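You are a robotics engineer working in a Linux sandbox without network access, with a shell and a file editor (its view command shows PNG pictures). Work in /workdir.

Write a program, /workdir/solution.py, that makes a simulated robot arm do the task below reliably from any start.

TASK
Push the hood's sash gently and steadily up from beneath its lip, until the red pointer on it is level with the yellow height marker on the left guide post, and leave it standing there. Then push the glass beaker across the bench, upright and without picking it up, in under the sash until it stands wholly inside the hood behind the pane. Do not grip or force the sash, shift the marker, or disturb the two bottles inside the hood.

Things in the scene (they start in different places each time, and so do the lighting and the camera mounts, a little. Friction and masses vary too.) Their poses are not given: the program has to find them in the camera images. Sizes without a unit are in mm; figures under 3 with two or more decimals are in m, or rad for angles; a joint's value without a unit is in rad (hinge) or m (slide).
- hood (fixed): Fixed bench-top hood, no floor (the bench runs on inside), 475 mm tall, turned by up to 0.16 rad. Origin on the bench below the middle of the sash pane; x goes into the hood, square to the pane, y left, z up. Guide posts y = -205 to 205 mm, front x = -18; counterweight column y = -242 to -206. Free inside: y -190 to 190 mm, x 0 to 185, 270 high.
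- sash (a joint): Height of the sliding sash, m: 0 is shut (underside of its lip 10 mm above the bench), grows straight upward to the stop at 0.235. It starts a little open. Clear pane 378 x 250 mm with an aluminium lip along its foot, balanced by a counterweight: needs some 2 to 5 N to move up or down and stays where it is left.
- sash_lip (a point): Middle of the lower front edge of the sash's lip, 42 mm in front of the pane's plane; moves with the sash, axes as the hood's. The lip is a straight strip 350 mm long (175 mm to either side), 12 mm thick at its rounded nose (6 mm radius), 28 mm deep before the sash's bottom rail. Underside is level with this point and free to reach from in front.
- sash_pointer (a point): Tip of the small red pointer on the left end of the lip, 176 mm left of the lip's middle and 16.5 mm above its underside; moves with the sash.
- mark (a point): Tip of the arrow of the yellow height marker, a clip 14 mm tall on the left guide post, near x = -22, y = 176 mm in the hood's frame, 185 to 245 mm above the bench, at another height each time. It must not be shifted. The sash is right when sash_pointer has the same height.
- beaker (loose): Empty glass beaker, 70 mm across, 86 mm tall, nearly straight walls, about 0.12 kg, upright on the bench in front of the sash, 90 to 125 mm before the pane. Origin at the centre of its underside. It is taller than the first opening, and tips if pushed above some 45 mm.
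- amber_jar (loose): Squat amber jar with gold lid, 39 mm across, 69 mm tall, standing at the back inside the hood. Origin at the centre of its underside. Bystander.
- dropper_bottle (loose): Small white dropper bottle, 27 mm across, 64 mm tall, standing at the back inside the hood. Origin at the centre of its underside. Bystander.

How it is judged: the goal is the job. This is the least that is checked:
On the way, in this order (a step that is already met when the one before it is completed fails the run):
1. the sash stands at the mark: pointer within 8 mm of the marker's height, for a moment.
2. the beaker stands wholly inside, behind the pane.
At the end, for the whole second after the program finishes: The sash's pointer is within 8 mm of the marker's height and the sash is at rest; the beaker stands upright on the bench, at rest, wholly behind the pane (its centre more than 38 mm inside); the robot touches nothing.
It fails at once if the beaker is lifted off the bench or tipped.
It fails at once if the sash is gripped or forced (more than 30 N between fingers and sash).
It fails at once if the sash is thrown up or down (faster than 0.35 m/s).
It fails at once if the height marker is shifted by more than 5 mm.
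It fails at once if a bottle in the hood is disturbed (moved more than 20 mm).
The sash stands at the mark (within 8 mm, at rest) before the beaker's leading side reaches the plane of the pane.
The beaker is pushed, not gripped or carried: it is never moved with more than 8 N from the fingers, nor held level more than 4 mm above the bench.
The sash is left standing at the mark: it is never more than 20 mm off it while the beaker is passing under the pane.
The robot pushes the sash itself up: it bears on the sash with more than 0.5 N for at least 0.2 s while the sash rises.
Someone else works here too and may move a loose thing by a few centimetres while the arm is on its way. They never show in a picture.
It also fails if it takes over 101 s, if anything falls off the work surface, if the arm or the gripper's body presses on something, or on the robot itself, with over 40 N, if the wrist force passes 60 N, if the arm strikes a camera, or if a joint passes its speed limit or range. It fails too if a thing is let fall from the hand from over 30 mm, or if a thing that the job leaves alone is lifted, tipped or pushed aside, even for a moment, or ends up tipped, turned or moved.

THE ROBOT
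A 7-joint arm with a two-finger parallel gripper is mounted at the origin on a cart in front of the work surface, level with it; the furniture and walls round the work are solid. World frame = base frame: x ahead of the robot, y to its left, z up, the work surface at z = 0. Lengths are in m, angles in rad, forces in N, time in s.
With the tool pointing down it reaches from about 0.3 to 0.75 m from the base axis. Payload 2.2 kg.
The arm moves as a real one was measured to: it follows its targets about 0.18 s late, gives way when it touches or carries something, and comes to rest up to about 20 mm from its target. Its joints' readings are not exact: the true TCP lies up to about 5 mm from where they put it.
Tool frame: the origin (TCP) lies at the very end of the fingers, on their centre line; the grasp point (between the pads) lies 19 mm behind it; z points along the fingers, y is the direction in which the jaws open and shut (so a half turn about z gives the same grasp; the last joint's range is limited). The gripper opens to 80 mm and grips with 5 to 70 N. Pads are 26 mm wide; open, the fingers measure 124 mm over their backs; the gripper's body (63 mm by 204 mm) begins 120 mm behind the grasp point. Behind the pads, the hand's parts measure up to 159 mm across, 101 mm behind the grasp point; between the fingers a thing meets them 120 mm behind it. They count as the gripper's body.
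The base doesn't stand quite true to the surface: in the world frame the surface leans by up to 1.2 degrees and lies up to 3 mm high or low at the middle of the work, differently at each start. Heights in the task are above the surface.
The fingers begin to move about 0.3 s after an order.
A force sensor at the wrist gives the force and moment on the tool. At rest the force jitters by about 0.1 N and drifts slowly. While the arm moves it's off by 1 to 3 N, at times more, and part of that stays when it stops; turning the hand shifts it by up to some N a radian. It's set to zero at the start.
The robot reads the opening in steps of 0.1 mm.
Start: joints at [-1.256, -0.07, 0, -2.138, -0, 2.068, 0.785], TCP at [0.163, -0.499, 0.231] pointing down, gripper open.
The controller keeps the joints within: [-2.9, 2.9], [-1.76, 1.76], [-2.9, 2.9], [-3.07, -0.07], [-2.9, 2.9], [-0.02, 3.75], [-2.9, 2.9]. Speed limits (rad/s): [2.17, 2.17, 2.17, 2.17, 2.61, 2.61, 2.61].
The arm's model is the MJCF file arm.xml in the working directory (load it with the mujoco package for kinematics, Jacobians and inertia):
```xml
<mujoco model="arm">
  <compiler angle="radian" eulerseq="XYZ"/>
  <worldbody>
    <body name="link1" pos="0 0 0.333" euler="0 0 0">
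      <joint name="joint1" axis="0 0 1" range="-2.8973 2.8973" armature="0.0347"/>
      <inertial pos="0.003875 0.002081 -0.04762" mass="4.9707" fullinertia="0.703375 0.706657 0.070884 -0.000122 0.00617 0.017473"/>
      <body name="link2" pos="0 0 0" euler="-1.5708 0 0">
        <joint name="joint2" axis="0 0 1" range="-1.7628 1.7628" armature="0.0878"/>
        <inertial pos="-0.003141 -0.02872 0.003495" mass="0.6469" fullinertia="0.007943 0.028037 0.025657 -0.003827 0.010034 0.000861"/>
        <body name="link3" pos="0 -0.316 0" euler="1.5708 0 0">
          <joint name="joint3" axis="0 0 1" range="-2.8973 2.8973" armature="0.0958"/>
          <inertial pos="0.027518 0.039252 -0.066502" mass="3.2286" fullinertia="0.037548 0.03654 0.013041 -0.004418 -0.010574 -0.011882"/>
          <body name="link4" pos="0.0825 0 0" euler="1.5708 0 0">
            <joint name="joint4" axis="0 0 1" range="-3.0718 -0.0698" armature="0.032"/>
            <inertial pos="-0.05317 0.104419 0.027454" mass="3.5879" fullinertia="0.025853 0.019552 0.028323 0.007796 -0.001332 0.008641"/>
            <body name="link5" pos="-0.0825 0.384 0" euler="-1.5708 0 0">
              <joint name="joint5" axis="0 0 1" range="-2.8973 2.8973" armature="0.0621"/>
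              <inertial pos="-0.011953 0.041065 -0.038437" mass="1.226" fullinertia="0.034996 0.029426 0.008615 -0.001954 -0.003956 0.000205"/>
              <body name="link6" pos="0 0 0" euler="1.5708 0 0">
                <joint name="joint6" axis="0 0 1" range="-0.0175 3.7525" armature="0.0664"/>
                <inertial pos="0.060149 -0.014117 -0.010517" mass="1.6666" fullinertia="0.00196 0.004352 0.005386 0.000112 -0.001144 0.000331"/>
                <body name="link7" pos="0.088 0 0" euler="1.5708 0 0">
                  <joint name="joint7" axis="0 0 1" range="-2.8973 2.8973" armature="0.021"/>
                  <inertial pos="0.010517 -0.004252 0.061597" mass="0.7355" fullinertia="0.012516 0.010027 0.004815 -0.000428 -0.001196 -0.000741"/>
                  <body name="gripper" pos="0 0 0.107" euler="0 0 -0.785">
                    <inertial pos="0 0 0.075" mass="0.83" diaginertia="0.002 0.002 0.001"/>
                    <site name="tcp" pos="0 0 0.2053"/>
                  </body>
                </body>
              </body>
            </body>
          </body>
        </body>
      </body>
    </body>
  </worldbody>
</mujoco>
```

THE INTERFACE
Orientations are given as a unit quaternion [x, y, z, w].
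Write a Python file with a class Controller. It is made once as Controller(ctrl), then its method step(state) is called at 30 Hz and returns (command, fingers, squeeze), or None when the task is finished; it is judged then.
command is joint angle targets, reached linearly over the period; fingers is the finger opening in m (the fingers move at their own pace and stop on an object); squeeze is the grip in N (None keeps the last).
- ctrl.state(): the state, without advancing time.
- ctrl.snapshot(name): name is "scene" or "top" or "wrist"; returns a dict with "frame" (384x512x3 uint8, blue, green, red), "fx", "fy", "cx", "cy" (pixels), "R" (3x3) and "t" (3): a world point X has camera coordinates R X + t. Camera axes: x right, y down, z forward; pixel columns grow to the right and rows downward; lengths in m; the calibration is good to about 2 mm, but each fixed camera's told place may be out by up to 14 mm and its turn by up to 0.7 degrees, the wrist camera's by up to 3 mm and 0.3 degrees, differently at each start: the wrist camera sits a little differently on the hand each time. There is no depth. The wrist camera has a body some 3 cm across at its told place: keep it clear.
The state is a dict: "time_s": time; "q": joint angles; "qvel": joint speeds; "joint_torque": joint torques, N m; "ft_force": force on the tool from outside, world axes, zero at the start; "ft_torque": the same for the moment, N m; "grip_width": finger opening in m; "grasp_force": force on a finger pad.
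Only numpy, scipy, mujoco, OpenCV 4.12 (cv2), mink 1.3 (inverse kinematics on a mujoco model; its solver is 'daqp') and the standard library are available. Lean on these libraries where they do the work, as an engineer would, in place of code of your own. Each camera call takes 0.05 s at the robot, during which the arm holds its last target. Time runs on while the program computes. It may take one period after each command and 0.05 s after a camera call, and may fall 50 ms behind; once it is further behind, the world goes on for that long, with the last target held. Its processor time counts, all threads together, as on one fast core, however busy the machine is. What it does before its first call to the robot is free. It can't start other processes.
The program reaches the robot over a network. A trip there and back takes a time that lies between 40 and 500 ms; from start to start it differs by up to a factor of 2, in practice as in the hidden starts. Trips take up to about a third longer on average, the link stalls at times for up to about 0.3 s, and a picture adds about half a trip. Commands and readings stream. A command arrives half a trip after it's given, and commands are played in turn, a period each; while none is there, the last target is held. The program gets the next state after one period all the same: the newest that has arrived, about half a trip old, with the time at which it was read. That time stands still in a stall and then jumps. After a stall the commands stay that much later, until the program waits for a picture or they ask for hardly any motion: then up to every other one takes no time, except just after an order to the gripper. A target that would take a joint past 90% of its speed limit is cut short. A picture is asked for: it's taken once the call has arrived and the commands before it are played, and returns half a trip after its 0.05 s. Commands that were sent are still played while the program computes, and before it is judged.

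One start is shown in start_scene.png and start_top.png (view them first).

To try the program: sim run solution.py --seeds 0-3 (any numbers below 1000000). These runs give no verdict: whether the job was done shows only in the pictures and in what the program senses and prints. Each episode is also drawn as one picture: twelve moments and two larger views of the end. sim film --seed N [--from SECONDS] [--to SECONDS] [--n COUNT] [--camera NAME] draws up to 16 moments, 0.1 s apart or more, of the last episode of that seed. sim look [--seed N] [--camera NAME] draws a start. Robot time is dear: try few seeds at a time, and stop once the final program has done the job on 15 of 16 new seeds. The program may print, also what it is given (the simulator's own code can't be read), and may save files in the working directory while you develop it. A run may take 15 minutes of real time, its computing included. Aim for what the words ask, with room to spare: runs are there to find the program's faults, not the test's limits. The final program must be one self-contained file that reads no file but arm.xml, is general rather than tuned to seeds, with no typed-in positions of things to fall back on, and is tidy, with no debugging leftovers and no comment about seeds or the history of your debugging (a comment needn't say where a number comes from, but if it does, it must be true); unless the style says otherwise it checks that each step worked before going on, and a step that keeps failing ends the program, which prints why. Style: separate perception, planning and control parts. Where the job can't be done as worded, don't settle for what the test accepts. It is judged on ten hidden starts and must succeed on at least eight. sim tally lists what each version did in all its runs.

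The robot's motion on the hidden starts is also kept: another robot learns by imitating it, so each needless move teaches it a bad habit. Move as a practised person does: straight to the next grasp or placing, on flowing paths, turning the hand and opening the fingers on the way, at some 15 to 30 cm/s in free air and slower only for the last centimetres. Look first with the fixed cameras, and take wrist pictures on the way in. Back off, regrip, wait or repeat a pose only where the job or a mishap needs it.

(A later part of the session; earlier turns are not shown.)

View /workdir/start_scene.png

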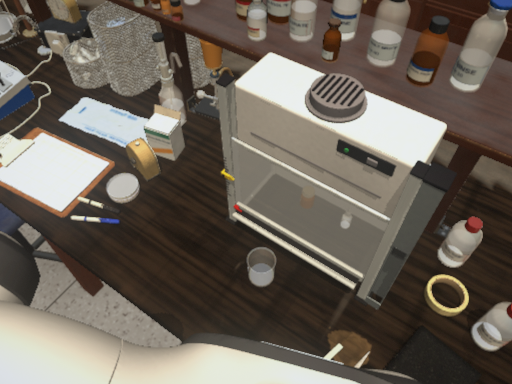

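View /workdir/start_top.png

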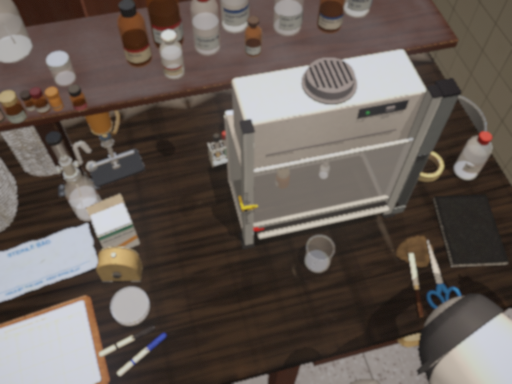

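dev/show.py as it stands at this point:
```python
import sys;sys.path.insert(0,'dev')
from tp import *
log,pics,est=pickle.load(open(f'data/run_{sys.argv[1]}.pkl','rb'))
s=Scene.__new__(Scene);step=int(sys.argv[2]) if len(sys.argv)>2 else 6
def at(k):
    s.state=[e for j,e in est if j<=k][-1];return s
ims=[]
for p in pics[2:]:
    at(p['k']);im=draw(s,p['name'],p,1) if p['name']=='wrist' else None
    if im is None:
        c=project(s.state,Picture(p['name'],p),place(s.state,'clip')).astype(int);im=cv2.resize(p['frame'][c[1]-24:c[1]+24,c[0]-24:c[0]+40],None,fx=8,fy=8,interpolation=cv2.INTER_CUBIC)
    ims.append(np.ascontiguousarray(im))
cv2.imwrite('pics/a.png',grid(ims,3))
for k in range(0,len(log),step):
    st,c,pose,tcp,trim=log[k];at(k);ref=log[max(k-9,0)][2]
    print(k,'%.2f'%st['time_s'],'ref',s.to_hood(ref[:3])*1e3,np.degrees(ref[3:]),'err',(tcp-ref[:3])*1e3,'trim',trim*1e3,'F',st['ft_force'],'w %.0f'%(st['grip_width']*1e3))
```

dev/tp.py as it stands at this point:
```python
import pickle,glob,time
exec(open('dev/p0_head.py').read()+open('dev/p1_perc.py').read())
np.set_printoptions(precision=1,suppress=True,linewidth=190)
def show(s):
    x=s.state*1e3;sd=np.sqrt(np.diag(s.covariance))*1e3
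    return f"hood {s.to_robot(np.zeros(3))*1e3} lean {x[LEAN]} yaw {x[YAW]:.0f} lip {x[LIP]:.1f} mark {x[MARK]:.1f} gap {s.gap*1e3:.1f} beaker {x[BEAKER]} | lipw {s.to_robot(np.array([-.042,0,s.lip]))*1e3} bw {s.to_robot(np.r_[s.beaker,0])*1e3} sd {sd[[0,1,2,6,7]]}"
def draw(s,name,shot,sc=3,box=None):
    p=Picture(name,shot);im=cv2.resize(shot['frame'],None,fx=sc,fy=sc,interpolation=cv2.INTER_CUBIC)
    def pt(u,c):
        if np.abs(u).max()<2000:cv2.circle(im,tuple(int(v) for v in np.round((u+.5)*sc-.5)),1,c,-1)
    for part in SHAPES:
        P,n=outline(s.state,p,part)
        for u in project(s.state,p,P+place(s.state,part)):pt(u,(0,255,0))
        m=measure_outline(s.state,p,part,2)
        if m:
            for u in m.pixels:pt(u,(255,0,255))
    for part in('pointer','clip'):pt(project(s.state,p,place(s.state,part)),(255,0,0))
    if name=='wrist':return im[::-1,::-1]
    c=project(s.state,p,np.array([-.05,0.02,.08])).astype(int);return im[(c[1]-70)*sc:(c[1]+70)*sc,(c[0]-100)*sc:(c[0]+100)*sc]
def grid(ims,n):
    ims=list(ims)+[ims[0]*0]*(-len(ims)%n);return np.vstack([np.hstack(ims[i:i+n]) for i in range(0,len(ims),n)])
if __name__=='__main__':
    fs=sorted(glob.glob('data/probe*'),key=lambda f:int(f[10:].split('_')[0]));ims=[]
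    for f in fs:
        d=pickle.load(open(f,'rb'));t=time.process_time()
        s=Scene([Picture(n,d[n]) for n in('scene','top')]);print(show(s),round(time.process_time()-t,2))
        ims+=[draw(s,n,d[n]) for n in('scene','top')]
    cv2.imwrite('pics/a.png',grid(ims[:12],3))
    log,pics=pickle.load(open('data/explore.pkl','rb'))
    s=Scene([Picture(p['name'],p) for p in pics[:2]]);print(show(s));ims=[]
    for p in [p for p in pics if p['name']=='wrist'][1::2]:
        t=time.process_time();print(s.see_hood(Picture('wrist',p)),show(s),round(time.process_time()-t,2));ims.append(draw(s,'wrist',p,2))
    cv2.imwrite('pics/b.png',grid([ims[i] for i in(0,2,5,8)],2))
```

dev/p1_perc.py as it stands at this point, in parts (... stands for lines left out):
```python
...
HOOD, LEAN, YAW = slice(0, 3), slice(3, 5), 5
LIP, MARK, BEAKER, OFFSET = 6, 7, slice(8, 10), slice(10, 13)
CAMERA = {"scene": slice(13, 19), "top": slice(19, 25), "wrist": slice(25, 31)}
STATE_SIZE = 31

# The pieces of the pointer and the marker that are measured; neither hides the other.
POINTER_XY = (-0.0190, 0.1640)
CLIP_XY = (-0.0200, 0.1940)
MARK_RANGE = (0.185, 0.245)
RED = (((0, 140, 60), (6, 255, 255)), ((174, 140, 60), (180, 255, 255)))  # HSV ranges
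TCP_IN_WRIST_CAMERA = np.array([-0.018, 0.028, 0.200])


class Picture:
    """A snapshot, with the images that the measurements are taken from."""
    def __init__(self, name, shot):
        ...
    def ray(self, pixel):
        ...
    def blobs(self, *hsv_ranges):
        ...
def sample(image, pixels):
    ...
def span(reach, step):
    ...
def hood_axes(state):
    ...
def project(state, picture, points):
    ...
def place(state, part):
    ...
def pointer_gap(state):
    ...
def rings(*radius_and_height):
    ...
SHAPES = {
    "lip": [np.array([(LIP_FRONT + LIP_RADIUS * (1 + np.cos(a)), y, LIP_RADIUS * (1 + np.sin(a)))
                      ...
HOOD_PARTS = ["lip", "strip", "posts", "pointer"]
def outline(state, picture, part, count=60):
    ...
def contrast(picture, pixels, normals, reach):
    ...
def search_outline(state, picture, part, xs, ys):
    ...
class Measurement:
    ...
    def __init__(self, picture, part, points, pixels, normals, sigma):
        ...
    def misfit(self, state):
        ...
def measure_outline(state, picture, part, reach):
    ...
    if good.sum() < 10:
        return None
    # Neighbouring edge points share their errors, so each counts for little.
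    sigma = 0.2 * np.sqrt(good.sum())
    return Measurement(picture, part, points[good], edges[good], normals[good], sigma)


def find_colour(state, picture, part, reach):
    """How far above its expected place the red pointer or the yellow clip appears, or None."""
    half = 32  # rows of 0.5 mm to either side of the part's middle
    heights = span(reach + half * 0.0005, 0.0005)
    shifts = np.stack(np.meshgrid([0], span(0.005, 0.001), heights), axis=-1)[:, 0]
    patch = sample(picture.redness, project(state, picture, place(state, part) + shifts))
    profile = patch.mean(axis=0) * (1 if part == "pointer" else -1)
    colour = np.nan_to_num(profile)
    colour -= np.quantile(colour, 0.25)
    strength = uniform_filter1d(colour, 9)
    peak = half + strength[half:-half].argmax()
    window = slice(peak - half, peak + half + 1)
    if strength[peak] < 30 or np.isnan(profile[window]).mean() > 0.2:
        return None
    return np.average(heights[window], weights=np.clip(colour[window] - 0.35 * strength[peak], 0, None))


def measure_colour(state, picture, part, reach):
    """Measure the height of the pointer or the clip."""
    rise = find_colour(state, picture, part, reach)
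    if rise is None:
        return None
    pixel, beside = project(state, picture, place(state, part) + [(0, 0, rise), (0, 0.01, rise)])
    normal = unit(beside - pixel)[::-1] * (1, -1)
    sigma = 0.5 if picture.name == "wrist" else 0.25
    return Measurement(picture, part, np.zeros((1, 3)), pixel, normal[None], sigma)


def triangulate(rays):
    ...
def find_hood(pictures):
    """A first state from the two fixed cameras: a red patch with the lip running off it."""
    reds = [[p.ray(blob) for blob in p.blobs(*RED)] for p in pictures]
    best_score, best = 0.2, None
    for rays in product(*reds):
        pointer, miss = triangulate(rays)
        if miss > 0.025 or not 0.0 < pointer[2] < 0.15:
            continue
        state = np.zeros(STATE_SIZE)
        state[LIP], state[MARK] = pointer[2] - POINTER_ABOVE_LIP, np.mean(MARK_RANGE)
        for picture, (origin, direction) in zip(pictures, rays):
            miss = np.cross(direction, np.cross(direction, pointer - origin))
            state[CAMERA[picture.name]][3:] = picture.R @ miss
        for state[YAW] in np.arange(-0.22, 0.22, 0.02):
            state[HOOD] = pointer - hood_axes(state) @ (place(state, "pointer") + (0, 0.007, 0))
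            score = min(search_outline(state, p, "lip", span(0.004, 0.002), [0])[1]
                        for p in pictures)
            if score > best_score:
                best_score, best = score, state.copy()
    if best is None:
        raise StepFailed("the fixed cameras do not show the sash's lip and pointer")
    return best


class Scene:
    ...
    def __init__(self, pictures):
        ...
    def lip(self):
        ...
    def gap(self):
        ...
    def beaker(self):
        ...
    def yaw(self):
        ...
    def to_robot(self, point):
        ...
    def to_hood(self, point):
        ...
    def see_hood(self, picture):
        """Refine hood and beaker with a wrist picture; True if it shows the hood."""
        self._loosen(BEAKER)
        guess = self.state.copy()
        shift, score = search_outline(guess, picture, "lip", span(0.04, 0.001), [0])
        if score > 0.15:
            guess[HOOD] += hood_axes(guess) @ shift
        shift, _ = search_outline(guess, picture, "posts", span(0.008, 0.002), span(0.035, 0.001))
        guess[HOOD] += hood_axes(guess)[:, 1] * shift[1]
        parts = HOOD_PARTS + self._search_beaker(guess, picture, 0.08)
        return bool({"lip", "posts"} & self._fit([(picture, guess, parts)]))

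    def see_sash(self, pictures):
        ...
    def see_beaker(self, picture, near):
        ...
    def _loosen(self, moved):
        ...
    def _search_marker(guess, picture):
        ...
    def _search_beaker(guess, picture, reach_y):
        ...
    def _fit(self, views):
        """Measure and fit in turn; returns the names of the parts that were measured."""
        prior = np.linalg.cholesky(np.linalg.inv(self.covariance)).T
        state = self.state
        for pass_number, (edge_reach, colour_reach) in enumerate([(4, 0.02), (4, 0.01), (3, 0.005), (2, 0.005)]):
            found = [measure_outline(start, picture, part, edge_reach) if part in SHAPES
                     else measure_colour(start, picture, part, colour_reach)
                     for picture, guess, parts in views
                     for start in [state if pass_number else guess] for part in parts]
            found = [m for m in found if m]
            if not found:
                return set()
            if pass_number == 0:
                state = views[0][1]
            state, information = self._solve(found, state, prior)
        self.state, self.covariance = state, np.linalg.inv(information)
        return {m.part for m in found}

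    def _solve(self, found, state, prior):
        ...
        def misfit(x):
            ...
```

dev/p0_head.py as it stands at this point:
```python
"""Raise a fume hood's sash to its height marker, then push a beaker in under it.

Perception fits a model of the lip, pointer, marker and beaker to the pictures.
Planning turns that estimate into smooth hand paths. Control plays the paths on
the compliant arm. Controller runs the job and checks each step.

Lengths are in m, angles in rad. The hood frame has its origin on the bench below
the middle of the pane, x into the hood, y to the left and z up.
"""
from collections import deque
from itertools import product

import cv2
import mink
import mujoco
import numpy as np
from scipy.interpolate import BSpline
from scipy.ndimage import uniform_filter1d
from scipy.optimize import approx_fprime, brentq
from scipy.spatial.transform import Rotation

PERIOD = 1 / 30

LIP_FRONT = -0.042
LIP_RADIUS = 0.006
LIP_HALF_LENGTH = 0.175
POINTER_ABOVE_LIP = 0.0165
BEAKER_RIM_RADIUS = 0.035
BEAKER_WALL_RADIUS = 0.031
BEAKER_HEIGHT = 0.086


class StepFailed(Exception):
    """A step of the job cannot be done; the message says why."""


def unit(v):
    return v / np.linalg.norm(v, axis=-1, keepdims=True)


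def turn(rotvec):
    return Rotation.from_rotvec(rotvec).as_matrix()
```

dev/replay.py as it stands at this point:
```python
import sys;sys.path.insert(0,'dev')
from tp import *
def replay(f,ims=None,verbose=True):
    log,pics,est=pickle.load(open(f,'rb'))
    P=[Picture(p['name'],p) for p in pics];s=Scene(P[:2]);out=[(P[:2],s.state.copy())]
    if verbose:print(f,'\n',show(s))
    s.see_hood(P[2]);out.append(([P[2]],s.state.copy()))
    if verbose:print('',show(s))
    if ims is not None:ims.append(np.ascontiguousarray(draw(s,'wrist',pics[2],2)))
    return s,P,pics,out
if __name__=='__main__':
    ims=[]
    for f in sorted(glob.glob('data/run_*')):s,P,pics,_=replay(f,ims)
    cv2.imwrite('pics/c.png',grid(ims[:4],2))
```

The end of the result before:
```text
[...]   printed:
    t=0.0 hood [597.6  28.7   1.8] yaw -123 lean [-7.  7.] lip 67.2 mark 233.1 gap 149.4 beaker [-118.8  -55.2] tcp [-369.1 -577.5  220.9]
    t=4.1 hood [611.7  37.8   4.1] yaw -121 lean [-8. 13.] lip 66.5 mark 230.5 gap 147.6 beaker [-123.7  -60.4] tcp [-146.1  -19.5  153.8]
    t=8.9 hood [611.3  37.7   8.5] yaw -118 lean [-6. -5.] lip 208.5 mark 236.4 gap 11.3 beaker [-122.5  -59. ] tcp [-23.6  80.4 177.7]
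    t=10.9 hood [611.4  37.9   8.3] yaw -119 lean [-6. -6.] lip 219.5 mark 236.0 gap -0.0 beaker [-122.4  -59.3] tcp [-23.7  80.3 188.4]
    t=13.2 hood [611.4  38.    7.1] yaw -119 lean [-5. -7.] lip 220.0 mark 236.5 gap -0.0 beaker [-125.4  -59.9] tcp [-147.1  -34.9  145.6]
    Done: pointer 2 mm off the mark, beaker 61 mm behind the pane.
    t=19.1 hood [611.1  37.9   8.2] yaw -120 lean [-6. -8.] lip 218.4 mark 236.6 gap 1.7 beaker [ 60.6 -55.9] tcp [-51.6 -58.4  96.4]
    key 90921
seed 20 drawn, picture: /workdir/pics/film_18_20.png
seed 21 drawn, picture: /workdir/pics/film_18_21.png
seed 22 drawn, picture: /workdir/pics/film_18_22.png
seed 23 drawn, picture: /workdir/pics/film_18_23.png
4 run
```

```bash
cd /workdir; python dev/show.py 73715 5 | sed -n 15,58p; python dev/replay.py
```

View /workdir/pics/a.png

View /workdir/pics/c.png

```text
70 2.77 ref [-154.1 -136.1  160.5] [29.7 53.8] err [13.8  3.9  4.1] trim [-2.8  1.1 -0.9] F [ 0.1 -0.2 -0.8] w 1
75 2.93 ref [-139.1 -105.   155.3] [23.6 50.9] err [12.3  7.8  2.7] trim [-6.   2.1 -2.6] F [0.5 0.5 0.4] w 1
80 3.10 ref [-129.   -81.5  151.5] [19.  48.9] err [ 4.7 10.5 -3.4] trim [-7.5  2.5 -2.9] F [ 0.2  1.3 -0.7] w 1
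85 3.48 ref [-129.6  -74.7  145.7] [17.3 48.1] err [-9.3  8.4 -7.5] trim [-5.2 -0.2 -0.7] F [0.  0.2 0. ] w 1
90 3.64 ref [-129.   -74.   145.5] [17.2 47.9] err [-9.9  5.4 -6.7] trim [-1.9 -2.2  1.6] F [-0.1  0.3  0.5] w 1
95 3.81 ref [-123.   -74.2  142.7] [16.4 45.9] err [-8.   4.2 -4.4] trim [-1.  -2.8  2.6] F [-0.4 -0.   0.2] w 1
100 3.98 ref [-107.4  -74.9  127. ] [14.6 41.1] err [-7.   2.5  0.2] trim [-0.7 -3.   2.8] F [0.7 0.8 1.6] w 1
105 4.14 ref [-95.  -75.3  95.4] [13.5 38.3] err [-7.7  1.5  3. ] trim [ 1.4 -3.6  3.5] F [ 0.1 -0.   0.7] w 1
110 4.31 ref [-88.1 -75.4  63.1] [13.4 38. ] err [-5.3  0.2  6.2] trim [ 3.1 -3.9  3.8] F [-0.4  0.4 -0.3] w 1
115 4.47 ref [-77.1 -75.4  39.5] [13.4 38. ] err [-3.6 -1.2  8.2] trim [ 3.4 -3.7  3.9] F [-0.8  1.  -0.6] w 1
120 4.64 ref [-59.8 -75.4  31.7] [13.4 38. ] err [-3.5 -1.5  5.2] trim [ 2.7 -3.3  2.8] F [ 0.1  0.7 -0.1] w 1
125 4.69 ref [-44.2 -75.4  31.6] [13.4 38. ] err [-13.6  -1.5   4.4] trim [ 2.6 -3.2  2.2] F [ 0.5  0.2 -0.2] w 1
130 4.97 ref [-32.8 -75.4  31.6] [13.4 38. ] err [-3.2  1.5  0.6] trim [ 2.6 -3.2  2.2] F [0.8 0.8 0.3] w 1
135 5.14 ref [-27.2 -75.4  31.6] [13.4 38. ] err [-7.5  0.8 -1.1] trim [ 2.6 -3.2  2.2] F [-0.4  0.4  0.1] w 1
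140 5.31 ref [-27.  -75.4  32.5] [13.4 38. ] err [-4.1  0.4 -1.6] trim [ 2.6 -3.2  2.2] F [ 0.1  0.2 -0.1] w 1
145 5.47 ref [-27.  -75.4  38.7] [13.4 38. ] err [-1.4 -0.2 -7.6] trim [ 2.6 -3.2  2.2] F [0.4 0.1 0.4] w 1
150 5.64 ref [-27.  -75.4  46.8] [13.4 38. ] err [ -0.7  -1.3 -13.3] trim [ 2.6 -3.2  2.2] F [-0.4  0.2  0.1] w 1
155 5.81 ref [-27.  -75.4  57.3] [13.4 38. ] err [  0.6  -1.1 -16.8] trim [ 2.6 -3.2  2.2] F [-0.4 -0.8 -3.1] w 1
160 5.97 ref [-27.  -75.4  69.6] [13.4 38. ] err [ -3.6  -0.9 -25.1] trim [ 2.6 -3.2  2.2] F [-1.3  0.4 -3.5] w 1
165 6.14 ref [-27.  -75.4  82.8] [13.4 38. ] err [ -5.9  -1.2 -30.6] trim [ 3.2 -3.2  2.2] F [-1.8  0.2 -3.7] w 1
170 6.31 ref [-27.  -75.4  96.6] [13.4 38. ] err [ -6.2  -1.5 -32.7] trim [ 4.1 -3.2  2.2] F [-1.7  0.  -3.1] w 1
175 6.47 ref [-27.  -75.4 110.8] [13.4 38. ] err [ -6.4  -1.6 -33.4] trim [ 5.1 -3.2  2.2] F [-2.1  0.5 -3.6] w 1
180 6.64 ref [-27.  -75.4 125.2] [13.4 38. ] err [ -6.6  -1.8 -33.9] trim [ 6.2 -3.2  2.2] F [-1.9 -0.  -3.4] w 1
185 6.81 ref [-27.  -75.4 139.9] [13.4 38. ] err [ -6.7  -1.9 -34.8] trim [ 7.3 -3.2  2.2] F [-2.6 -0.6 -3.4] w 1
190 6.97 ref [-27.  -75.4 154.7] [13.4 38. ] err [ -6.9  -2.1 -35.9] trim [ 8.4 -3.2  2.2] F [-2.6  0.3 -3.8] w 1
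195 7.14 ref [-27.  -75.4 169.6] [13.4 38. ] err [ -7.   -2.3 -37. ] trim [ 9.6 -3.2  2.2] F [-4.1 -0.1 -3. ] w 1
200 7.31 ref [-27.  -75.4 184.5] [13.4 38. ] err [ -7.2  -2.4 -38.1] trim [10.8 -3.2  2.2] F [-3.9  0.3 -3.6] w 1
205 7.47 ref [-27.  -75.4 197. ] [13.4 38. ] err [ -7.4  -2.5 -36.5] trim [12.1 -3.2  2.2] F [-3.4 -0.5 -3.6] w 1
210 7.64 ref [-27.  -75.4 199.2] [13.4 38. ] err [ -7.   -2.6 -25.3] trim [13.4 -3.2  2.2] F [-5.8  0.5 -3.1] w 1
215 7.81 ref [-27.  -75.4 199.2] [13.4 38. ] err [ -6.6  -2.7 -17.9] trim [14.7 -3.2  2.2] F [-6.6  0.6 -1.9] w 1
220 7.97 ref [-27.  -75.4 199.2] [13.4 38. ] err [ -6.4  -2.8 -17.3] trim [15.8 -3.2  2.2] F [-6.8  0.2 -2.5] w 1
225 9.00 ref [-27.  -75.4 199.2] [13.4 38. ] err [ -3.6  -3.1 -15.3] trim [16.6 -3.2  2.2] F [-7.4  0.2 -2.7] w 1
230 9.17 ref [-27.  -75.4 199.2] [13.4 38. ] err [ -3.6  -3.1 -15.3] trim [16.8 -3.1  2.2] F [-7.4  0.5 -2.5] w 1
235 9.33 ref [-27.  -75.4 202.1] [13.4 38. ] err [ -3.6  -3.1 -18.1] trim [17.  -3.1  2.2] F [-7.6  0.5 -3.3] w 1
240 9.50 ref [-27.  -75.4 208.8] [13.4 38. ] err [ -3.8  -3.2 -21.9] trim [17.2 -3.   2.2] F [-7.1  0.7 -3.1] w 1
245 9.67 ref [-27.  -75.4 215.4] [13.4 38. ] err [ -3.9  -3.3 -22.5] trim [17.4 -3.   2.2] F [-8.2  0.6 -3.3] w 1
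250 9.83 ref [-27.  -75.4 222.1] [13.4 38. ] err [ -3.9  -3.4 -22.7] trim [17.6 -2.8  2.2] F [-8.3  0.4 -3. ] w 1
255 10.00 ref [-27.  -75.4 228.1] [13.4 38. ] err [ -3.5  -3.6 -22.7] trim [17.8 -2.7  2.2] F [-7.4 -0.2 -2.8] w 1
260 10.78 ref [-27.  -75.4 229.1] [13.4 38. ] err [ -0.6  -3.8 -18.9] trim [17.8 -2.5  2.2] F [-7.1  0.1 -2.8] w 1
265 10.95 ref [-27.  -75.4 229.1] [13.4 38. ] err [ -0.6  -3.8 -18.9] trim [16.7 -2.4  2.2] F [-6.9  0.2 -2.7] w 1
270 11.12 ref [-30.  -75.4 226.1] [13.4 38. ] err [  2.   -3.6 -16.2] trim [14.8 -2.3  2.2] F [-3.8  0.3 -1.3] w 1
275 11.28 ref [-45.5 -75.4 213.7] [13.4 38. ] err [13.3 -0.2 -5.3] trim [14.5 -2.3  2.2] F [1.6 0.3 0.4] w 13
280 11.45 ref [-72.4 -71.4 201.5] [13.1 38.3] err [18.8 -2.2 -0.7] trim [14.5 -2.3  2.2] F [-0.  -1.7 -0.8] w 29
285 11.62 ref [-94.7 -44.7 185.7] [11.2 40.4] err [19.2 -7.5 -0.9] trim [14.5 -2.3  2.2] F [-0.9 -0.4  0.2] w 38
data/run_58760.pkl 
 hood [612.5  30.2   2.9] lean [-2.2 14.2] yaw -122 lip 69.3 mark 247.9 gap 162.1 beaker [-110.9  -76.5] | lipw [571.8  35.5  72.8] bw [493.1 -32.3   4.8] sd [7.6 7.6 2.3 1.9 3.6]
 hood [610.8  28.8   3.1] lean [-6.3 19.3] yaw -122 lip 66.9 mark 244.9 gap 161.5 beaker [-110.1  -78.9] | lipw [570.5  34.3  70.8] bw [492.  -36.1   5.8] sd [3.  3.1 1.9 0.4 2.2]
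data/run_73715.pkl 
 hood [583.8 -65.3   0.9] lean [-0.8  7.6] yaw 60 lip 63.3 mark 246.7 gap 166.9 beaker [-95.4  68.3] | lipw [542.3 -67.8  64.5] bw [484.4  -2.9   1.6] sd [7.4 7.6 2.3 1.9 3.5]
 hood [586.6 -63.8   3.5] lean [-6.5 17.3] yaw 60 lip 60.6 mark 241.7 gap 164.7 beaker [-91.7  64.6] | lipw [545.7 -65.9  64.8] bw [491.2  -4.8   4.8] sd [3.  3.1 1.9 0.4 2.3]
data/run_81007.pkl 
 hood [593.8 -15.9   1.1] lean [-4.   5.7] yaw 27 lip 58.8 mark 185.8 gap 110.5 beaker [-122.6   98.8] | lipw [552.1 -16.8  60.1] bw [468.6  79.6   1.4] sd [7.7 7.6 2.4 1.8 2.8]
 hood [589.7  -9.7   1. ] lean [-7.3  0.2] yaw 27 lip 60.9 mark 188.7 gap 111.3 beaker [-121.1  100.1] | lipw [547.7 -10.4  62. ] bw [466.   87.1   0.4] sd [2.9 3.2 1.9 0.5 1.7]
data/run_81319.pkl 
 hood [589.8 -34.1   1.1] lean [-0.8  8. ] yaw -131 lip 70.7 mark 231.5 gap 144.3 beaker [-118.9  -88.7] | lipw [548.7 -28.5  72.1] bw [ 460.3 -106.5    2.2] sd [7.4 7.5 2.3 1.9 3.3]
 hood [592.3 -31.9  -1.2] lean [ 3.  11.8] yaw -129 lip 69.0 mark 229.0 gap 143.5 beaker [-114.8  -99.4] | lipw [551.5 -26.7  68.3] bw [ 465.7 -115.7    0.1] sd [3.6 4.  1.9 1.5 2.6]
data/run_90921.pkl 
 hood [597.6  28.7   1.8] lean [-6.8  7.2] yaw -123 lip 67.2 mark 233.1 gap 149.4 beaker [-118.8  -55.2] | lipw [556.4  34.3  69.2] bw [473.  -11.5   2.9] sd [7.4 7.5 2.3 1.8 3.2]
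 hood [611.7  37.8   4.1] lean [-7.9 12.8] yaw -121 lip 66.5 mark 230.5 gap 147.6 beaker [-123.7  -60.4] | lipw [570.8  43.4  71. ] bw [481.6  -7.1   6.1] sd [3.1 3.2 1.9 0.4 2. ]
```

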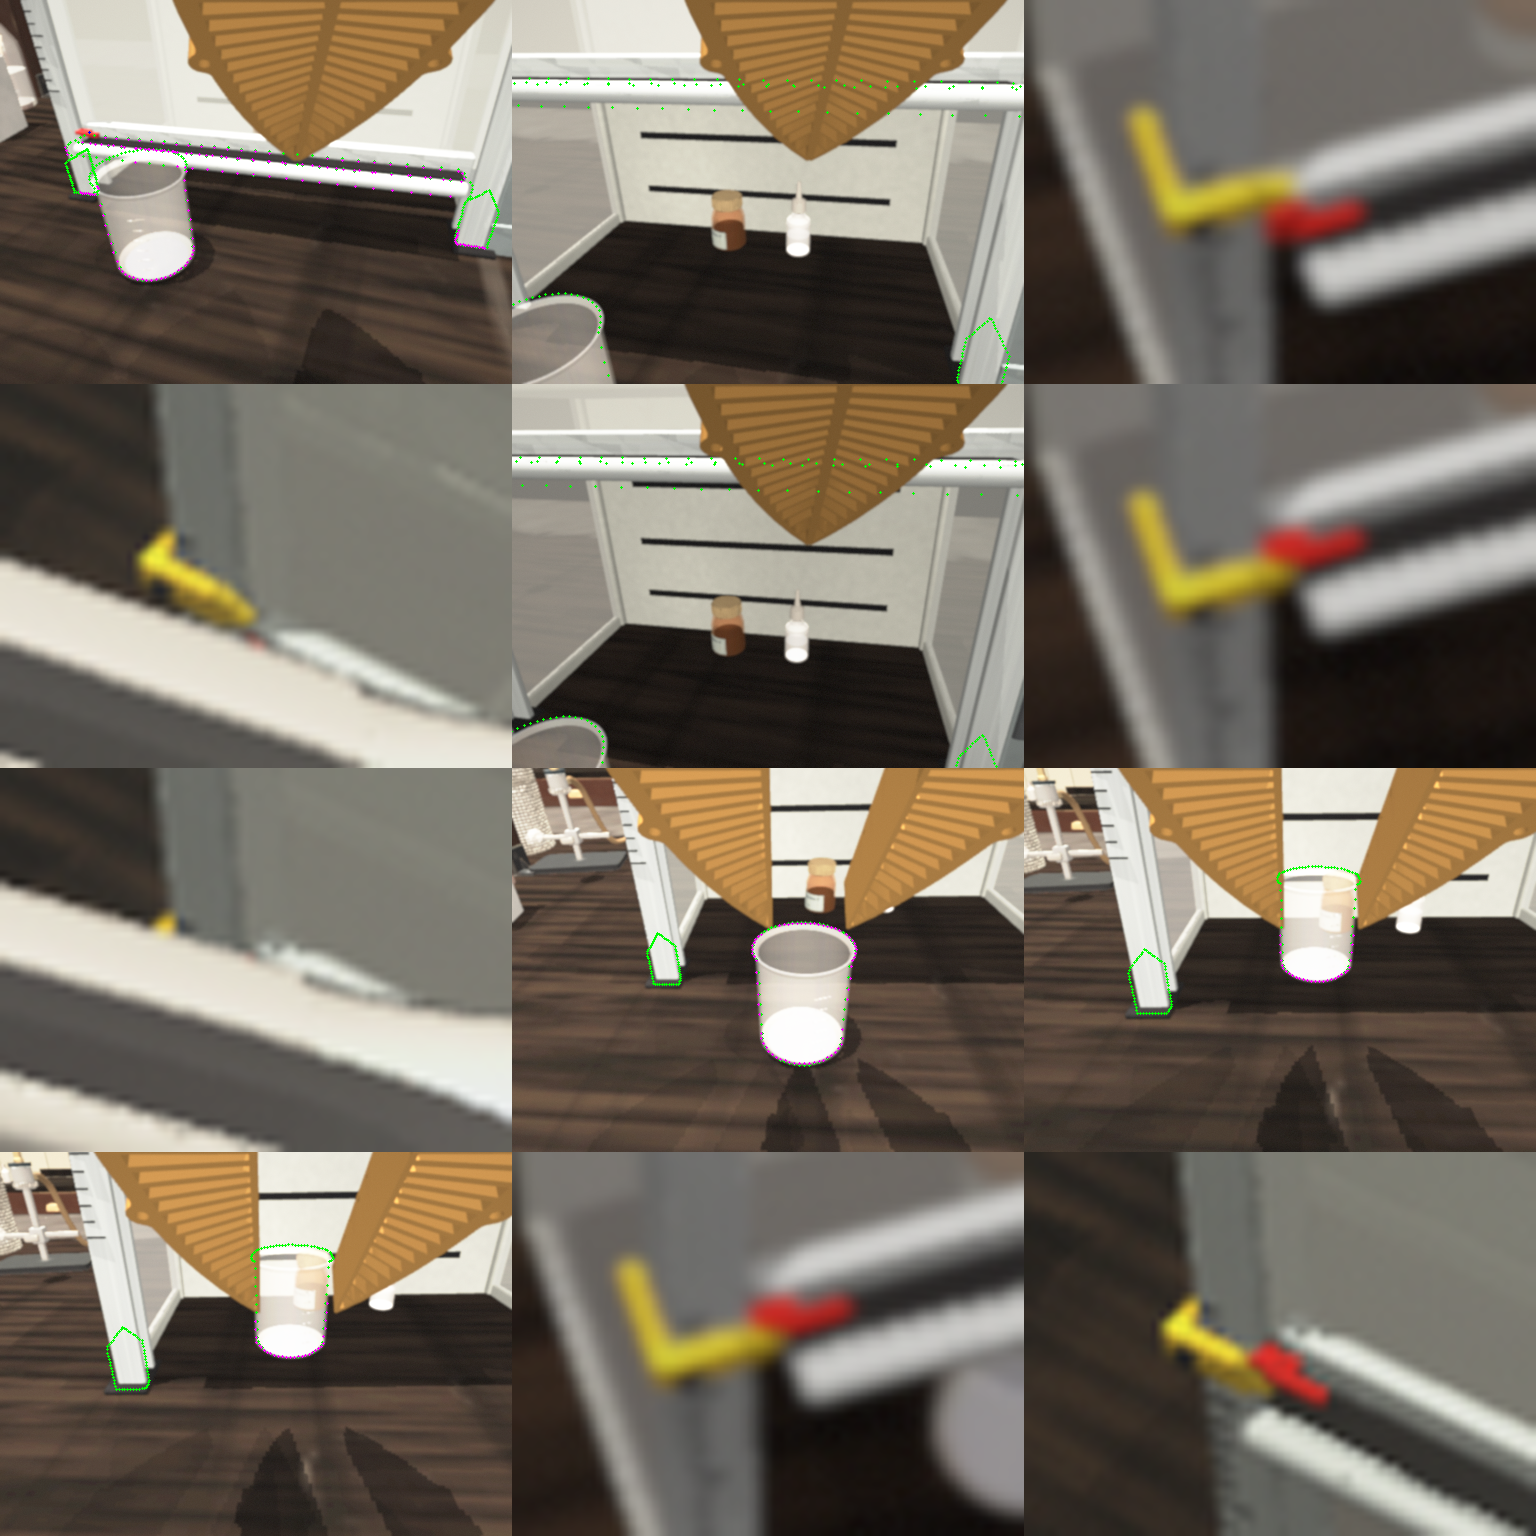

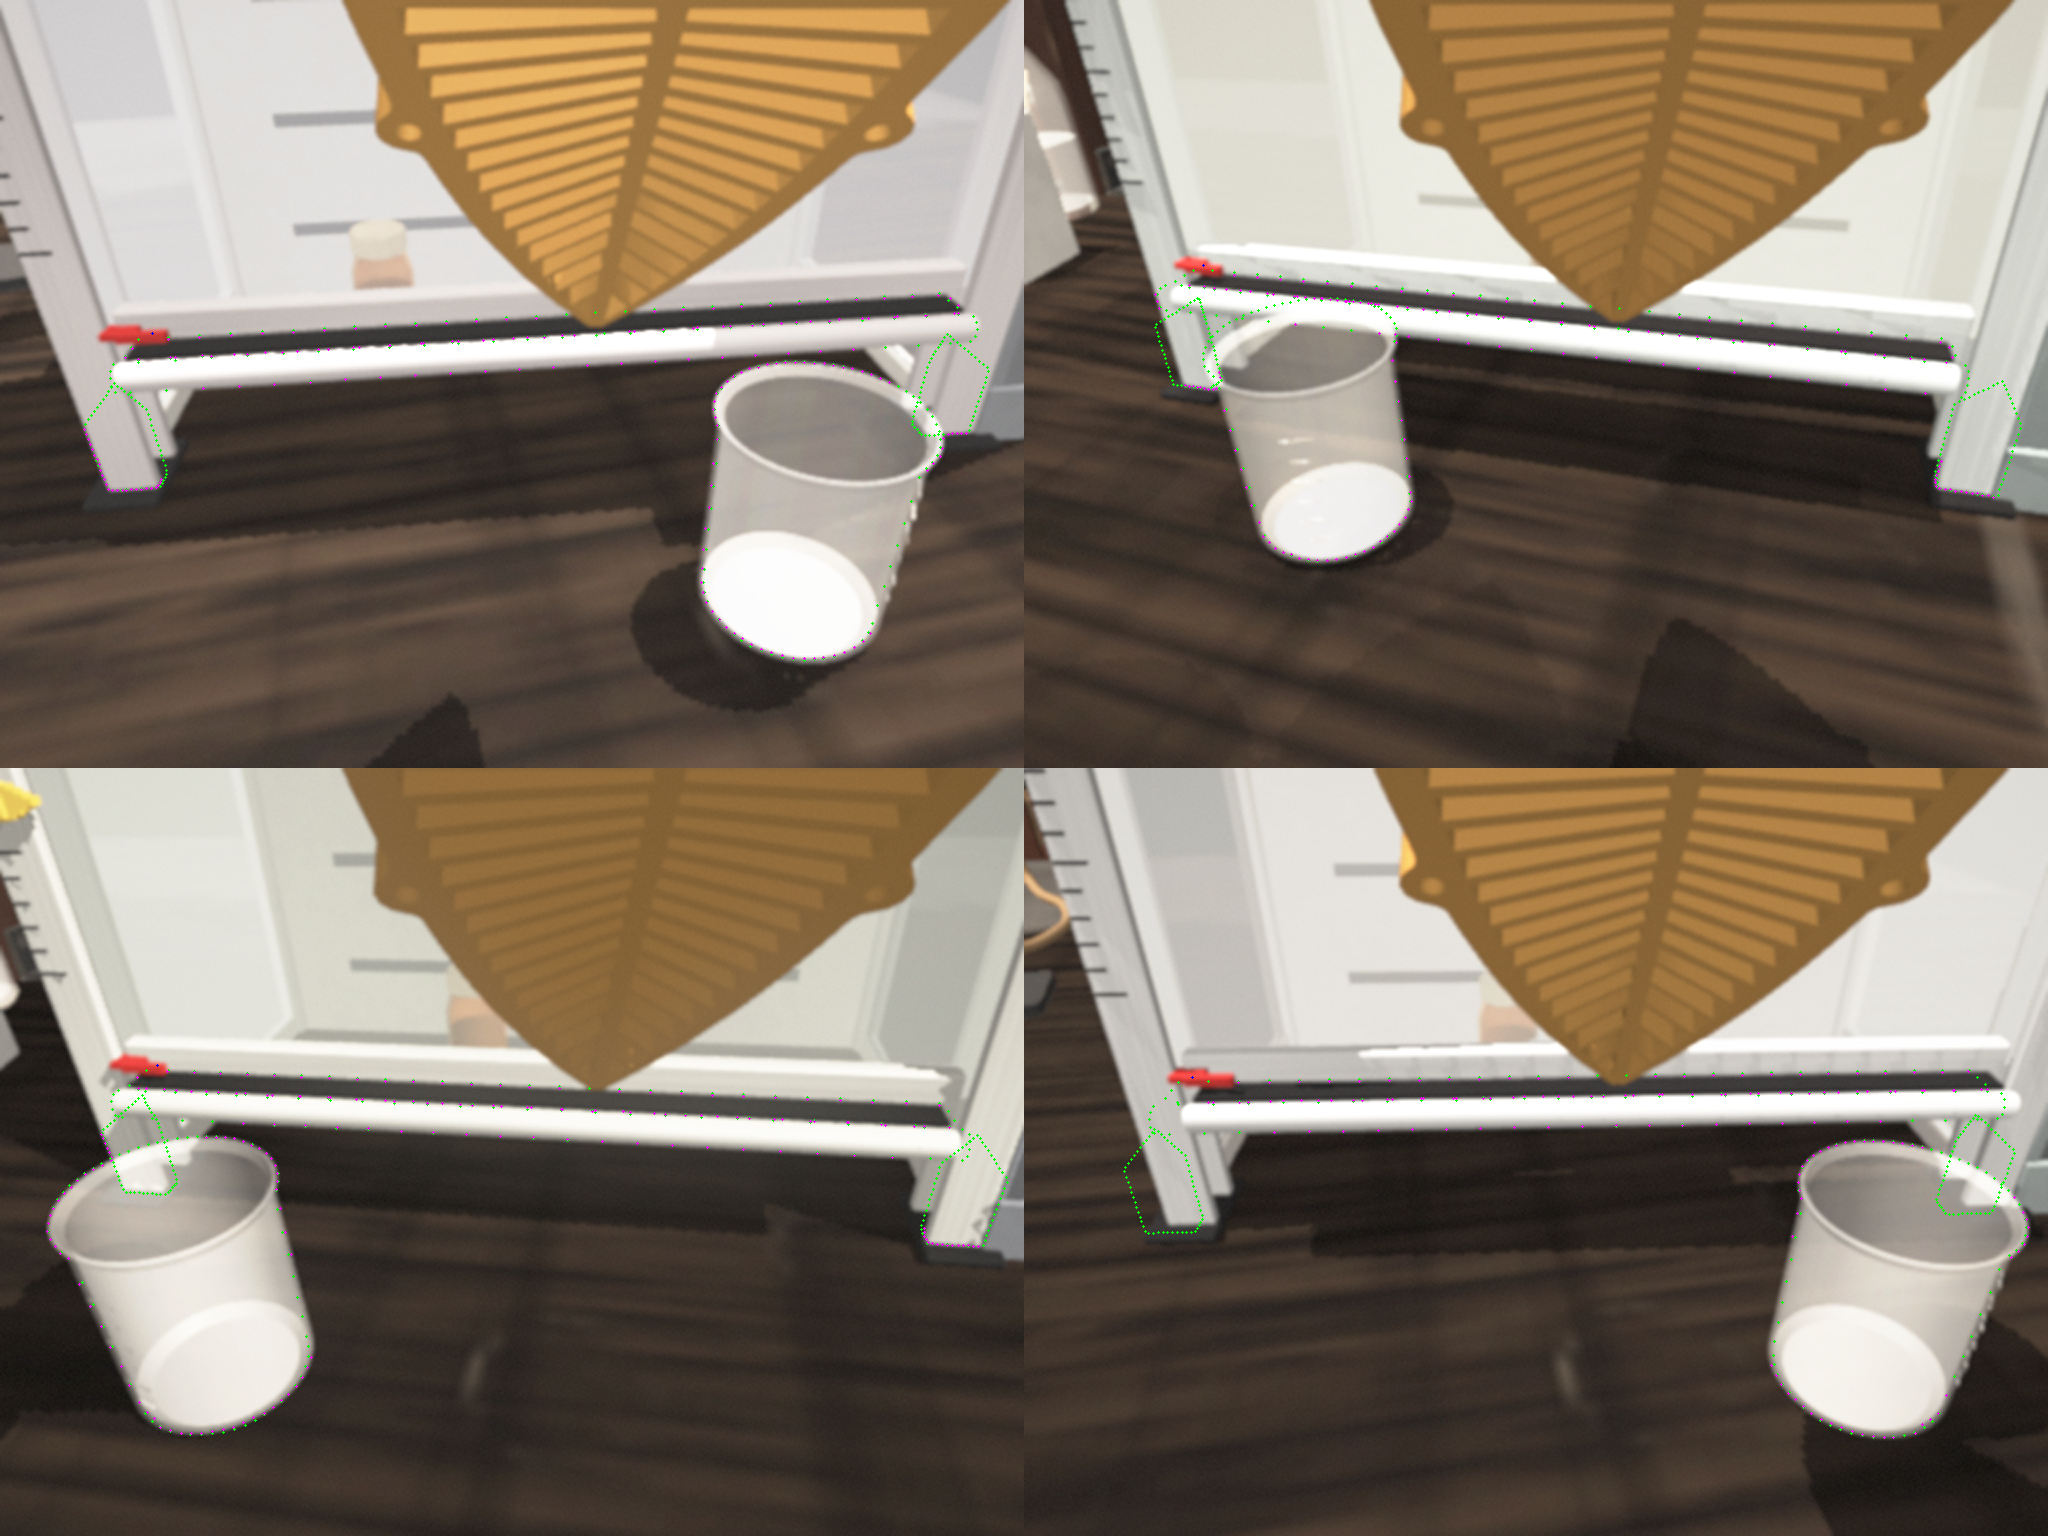

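```bash
cd /workdir; python - <<'E'
s=open('dev/p1_perc.py').read()
a=s.index('def find_colour');b=s.index('def measure_colour')
s=s[:a]+'''def find_colour(state, picture, part, reach, along=UP, across=LEFT):
    """How far along an axis the red pointer or yellow clip is from its expected place, or None."""
    half = 36  # samples, 0.5 mm apart, to either side of the part's middle
    steps = span(reach + half * 0.0005, 0.0005)
    shifts = span(0.005, 0.001)[:, None, None] * across + steps[:, None] * along
    patch = sample(picture.redness, project(state, picture, place(state, part) + shifts))
    profile = patch.mean(axis=0) * (1 if part == "pointer" else -1)
    colour = np.nan_to_num(profile)
    colour -= np.quantile(colour, 0.25)
    strength = uniform_filter1d(colour, 9)
    peak = half + strength[half:-half].argmax()
    window = slice(peak - half, peak + half + 1)
    if strength[peak] < 25 or np.isnan(profile[window]).mean() > 0.2:
        return None
    # Capping the weights keeps a brightly lit face from drawing the middle towards it.
    return np.average(steps[window], weights=np.clip(colour[window] / strength[peak] - 0.25, 0, 0.4))


'''+s[b:]
s=s.replace('''        shift, _ = search_outline(guess, picture, "posts", span(0.008, 0.002), span(0.035, 0.001))
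        guess[HOOD] += hood_axes(guess)[:, 1] * shift[1]
''','''        aside = find_colour(guess, picture, "pointer", 0.045, along=LEFT, across=UP)
        if aside is not None:
            guess[HOOD] += hood_axes(guess) @ LEFT * (aside - POINTER_MIDDLE)
''')
s=s.replace('(place(state, "pointer") + (0, 0.007, 0))','(place(state, "pointer") + POINTER_MIDDLE * LEFT)')
s=s.replace('MARK_RANGE = ','POINTER_MIDDLE = 0.007  # the middle of the whole pointer lies this far left of that piece\nMARK_RANGE = ')
s=s.replace("[(4, 0.02), (4, 0.01), (3, 0.005), (2, 0.005)]","[(5, 0.02), (4, 0.01), (3, 0.005), (2, 0.005)]")
open('dev/p1_perc.py','w').write(s)
h=open('dev/p0_head.py').read()
h=h.replace("PERIOD = 1 / 30\n","PERIOD = 1 / 30\nLEFT, UP = np.eye(3)[1:]\n")
open('dev/p0_head.py','w').write(h)
E
cat > dev/calib.py <<'E'
import sys;sys.path.insert(0,'dev')
import tp
from tp import *
from scipy.optimize import least_squares
from scipy.sparse import lil_matrix
G=dict(px=-19,cx=-20,sx0=-34,sx1=-15,sz=12.5,sl=172,fz=4,pin=182,fl=-12,r0=28,r1=31,z1=4,r2=32,rr=35,rz=86,b_scene=0,b_top=0,b_wrist=0,pz=16.5)
K=list(G);g0=np.array([G[k] for k in K],float)
def shapes(g):
    g=dict(zip(K,g/1e3))
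    lip=[(LIP_FRONT+.006*(1+np.cos(a)),y,.006*(1+np.sin(a))) for a in np.linspace(np.pi/2,2*np.pi,13) for y in(-.175,.175)]+[(g['sx0'],y,g['sz']) for y in(-.175,.175)]
    return {'lip':[np.array(lip)],'strip':[np.array(list(product((g['sx0'],g['sx1']),(-g['sl'],g['sl']),[g['sz']])))],
     'posts':[np.array([(x,sd*y,z) for z in(g['fz'],.04) for x,y in((-.018,g['pin']),(g['fl'],g['pin']),(.018,.205),(-.018,.205))]) for sd in(-1,1)],
     'beaker':[rings((g['r0'],0),(g['r1'],g['z1']),(g['r2'],.078)),rings((g['rr'],g['rz']-.002),(g['rr']-.001,g['rz']))]}
def apply(g):
    tp.SHAPES.update(shapes(g));tp.POINTER_XY=(g[0]/1e3,.164);tp.CLIP_XY=(g[1]/1e3,.194)
def sd(P,px):
    h=P[cv2.convexHull(P.astype(np.float32),returnPoints=False)[:,0]];e=np.roll(h,-1,0)-h;n=unit(e[:,::-1]*(1,-1))
    return (px@n.T-(h*n).sum(1)).max(1)
def looks(f):
    log,pics,est=pickle.load(open(f,'rb'));P=[Picture(p['name'],p) for p in pics];s=Scene(P[:2]);out=[(P[:2],s.state.copy(),HOOD_PARTS+['clip','beaker'])]
    s.see_hood(P[2]);out.append(([P[2]],s.state.copy(),HOOD_PARTS+['beaker']));i=3;nb=0
    while i<len(P):
        if [p.name for p in P[i:i+3]]==['wrist','top','scene']:
            s.see_sash(P[i:i+3]);out.append((P[i:i+3],s.state.copy(),['pointer','clip','posts']));i+=3
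        else:
            if nb==0:s.see_beaker(P[i],s.beaker);out.append(([P[i]],s.state.copy(),['beaker','posts']))
            nb+=1;i+=1
    return out[:-1]
g=g0.copy()
for rnd in range(2):
    apply(g);runs=[looks(f) for f in sorted(glob.glob('data/run_*'))[:8]]
    x0=[g];blocks=[];n=len(g)
    for L in runs:
        base=n;x0.append(L[-1][1]*1e3);n+=31;items=[]
        for j,(P,st,parts) in enumerate(L):
            loc=n;x0.append(np.r_[st[LIP],st[OFFSET]-L[-1][1][OFFSET],(st[25:28]-L[-1][1][25:28])]*1e3);n+=7
            if 'pointer' not in parts or j==1: lipi=items[-1][3]
            else: lipi=loc
            ms=[measure_outline(st,p,q,3) if q in SHAPES else measure_colour(st,p,q,.006) for p in P for q in parts]
            items.append((base,loc,[m for m in ms if m],lipi))
        blocks.append(items)
    x0=np.concatenate(x0)
    def block(x,it,S,detail=None):
        base,loc,ms,lipi=it;st=x[base:base+31]/1e3;st[LIP]=x[lipi]/1e3;st[OFFSET]+=x[loc+1:loc+4]/1e3;st[25:28]+=x[loc+4:loc+7]/1e3;r=[]
        for m in ms:
            if m.part in S:
                d=np.array([sd(project(st,m.picture,b+place(st,m.part)),m.pixels) for b in S[m.part]]).min(0)
                d=d*(-1 if m.part=='strip' else 1)-x[K.index('b_'+m.picture.name)]
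                e=d/np.sqrt(1+(d/.8)**2)**.5/(.1*np.sqrt(len(d)))
            else:
                p=np.array([x[0]/1e3,.164,st[LIP]+x[K.index('pz')]/1e3]) if m.part=='pointer' else np.array([x[1]/1e3,.194,st[MARK]])
                d=m.normals@(project(st,m.picture,p)-m.pixels);e=d/m.sigma
            r.append(e)
            if detail is not None:detail.setdefault((m.part,m.picture.name),[]).append(d)
        b=x[base:base+31]
        return np.concatenate(r+[x[loc+1:loc+4]/2,x[loc+4:loc+7]/5,np.r_[b[2]/2.5,b[3:5]/10,b[10:13]/2,b[13:25]/7,b[25:28]/8,b[28:]/1.7]/2.2])
    I=[it for b in blocks for it in b];S=shapes(g);x=x0.copy()
    for step in range(4):
        H=np.eye(n)*1e-4;B=np.zeros(n);H[:len(g),:len(g)]+=np.eye(len(g))/25;B[:len(g)]-=(x[:len(g)]-g0)/25;c=0
        for it in I:
            S=shapes(x[:len(g)]);r=block(x,it,S);idx=sorted(set([*range(len(g)),*range(it[0],it[0]+31),*range(it[1],it[1]+7),it[3]]));J=[]
            for i in idx:
                y=x.copy();y[i]+=.05;J.append((block(y,it,shapes(y[:len(g)]) if i<len(g) else S)-r)/.05)
            J=np.array(J).T;H[np.ix_(idx,idx)]+=J.T@J;B[idx]-=J.T@r;c+=r@r
        x+=np.linalg.solve(H,B)
    g=x[:len(g)].copy();sdv=np.sqrt(np.diag(np.linalg.inv(H)));print(round(c),{k:f'{v:.1f}+-{s:.1f}' for k,v,s in zip(K,g,sdv)})
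D={}
for it in I:block(x,it,shapes(g),D)
for k,v in sorted(D.items()):
    a=np.concatenate(v);print(k,len(a),'mean %.2f sd %.2f'%(a.mean(),a.std()),(a*10 if len(a)<30 else ''))
for b in blocks:
    st=x[b[0][0]:b[0][0]+31];print('hood',st[:6],'mark',st[MARK].round(1),'gaps',np.array([st[MARK]-x[it[3]]-x[K.index('pz')] for it in b]),'off1',st[:3]+st[OFFSET]+x[b[1][1]+1:b[1][1]+4])
E
time python dev/calib.py
```

```text
2177 {'px': '-23.1+-0.4', 'cx': '-22.5+-0.6', 'sx0': '-30.2+-0.3', 'sx1': '-11.5+-0.3', 'sz': '9.9+-0.2', 'sl': '174.3+-0.4', 'fz': '-2.8+-0.4', 'pin': '183.4+-0.2', 'fl': '-12.0+-0.3', 'r0': '32.1+-0.1', 'r1': '31.0+-5.0', 'z1': '4.0+-5.0', 'r2': '33.1+-0.2', 'rr': '35.4+-0.1', 'rz': '81.0+-0.2', 'b_scene': '0.2+-0.1', 'b_top': '0.5+-0.0', 'b_wrist': '0.4+-0.1', 'pz': '17.0+-0.4'}
2132 {'px': '-22.6+-0.4', 'cx': '-22.0+-0.6', 'sx0': '-30.7+-0.3', 'sx1': '-11.1+-0.3', 'sz': '9.6+-0.2', 'sl': '174.5+-0.4', 'fz': '-4.0+-0.3', 'pin': '183.9+-0.2', 'fl': '-12.6+-0.3', 'r0': '32.0+-0.1', 'r1': '31.0+-5.0', 'z1': '4.0+-5.0', 'r2': '32.6+-0.1', 'rr': '35.0+-0.1', 'rz': '79.7+-0.2', 'b_scene': '0.3+-0.0', 'b_top': '0.6+-0.0', 'b_wrist': '0.6+-0.1', 'pz': '16.7+-0.4'}
('beaker', 'scene') 328 mean -0.16 sd 0.30 
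('beaker', 'top') 326 mean -0.08 sd 0.37 
('beaker', 'wrist') 629 mean 0.11 sd 0.79 
('clip', 'scene') 14 mean -0.18 sd 0.38 [-1.  -3.9 -4.  -1.7 -1.1 -6.  -6.1 10.7 -1.8 -2.  -2.1 -2.6 -2.2 -1.8]
('clip', 'top') 15 mean 0.16 sd 0.09 [4.  1.7 1.6 0.7 1.2 1.2 0.9 0.4 0.1 2.1 2.1 2.1 1.8 1.9 1.9]
('clip', 'wrist') 2 mean -0.02 sd 0.04 [-0.7  0.2]
('lip', 'scene') 299 mean -0.14 sd 0.45 
('lip', 'top') 281 mean -0.06 sd 0.41 
('lip', 'wrist') 220 mean -0.00 sd 0.21 
('pointer', 'scene') 11 mean 0.27 sd 0.16 [ 4.6  2.8  2.5  2.3 -0.5  1.9  0.9  1.9  4.7  3.8  4.7]
('pointer', 'top') 15 mean -0.20 sd 0.14 [-0.9 -2.3 -2.2 -2.7  0.   0.  -3.7 -0.  -0.  -3.5 -2.9 -1.7 -3.8 -3.4 -2.4]
('pointer', 'wrist') 11 mean 0.03 sd 0.24 [-1.  -0.2 -0.   1.1  7.  -0.7  1.   0.  -3.   0.  -0.7]
('posts', 'scene') 594 mean 0.03 sd 0.83 
('posts', 'top') 709 mean -0.04 sd 0.67 
('posts', 'wrist') 426 mean 0.03 sd 0.67 
('strip', 'scene') 267 mean -0.12 sd 0.76 
('strip', 'top') 275 mean -0.03 sd 0.56 
('strip', 'wrist') 266 mean -0.01 sd 0.30 
hood [ 611.8   32.1    6.6   -9.2   13.1 -128.5] mark 238.9 gaps [162.2 162.2   3.7  -2.7  -2.7] off1 [611.1  28.7   8.9]
hood [597.3 -60.2   3.7  -4.6  10.4  51.1] mark 236.9 gaps [166.5 166.5  26.4  -4.3  -4.3] off1 [595.8 -64.1   7.4]
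hood [599.    0.6   2.7  -5.4  -5.8  21.2] mark 182.9 gaps [112.1 112.1   9.6  -3.   -3. ] off1 [598.7  -1.8   2.4]
hood [ 594.7  -34.4    4.3   11.5   -3.5 -131.7] mark 221.8 gaps [145.8 145.8   5.9  -0.6  -0.6] off1 [594.1 -38.2   4.5]
hood [ 606.3   41.3    7.5    1.2  -10.3 -119. ] mark 228.4 gaps [151.4 151.4   7.8  -2.2  -2.2] off1 [606.1  38.8  10. ]

real	0m12.352s
user	0m13.178s
sys	0m0.462s
```

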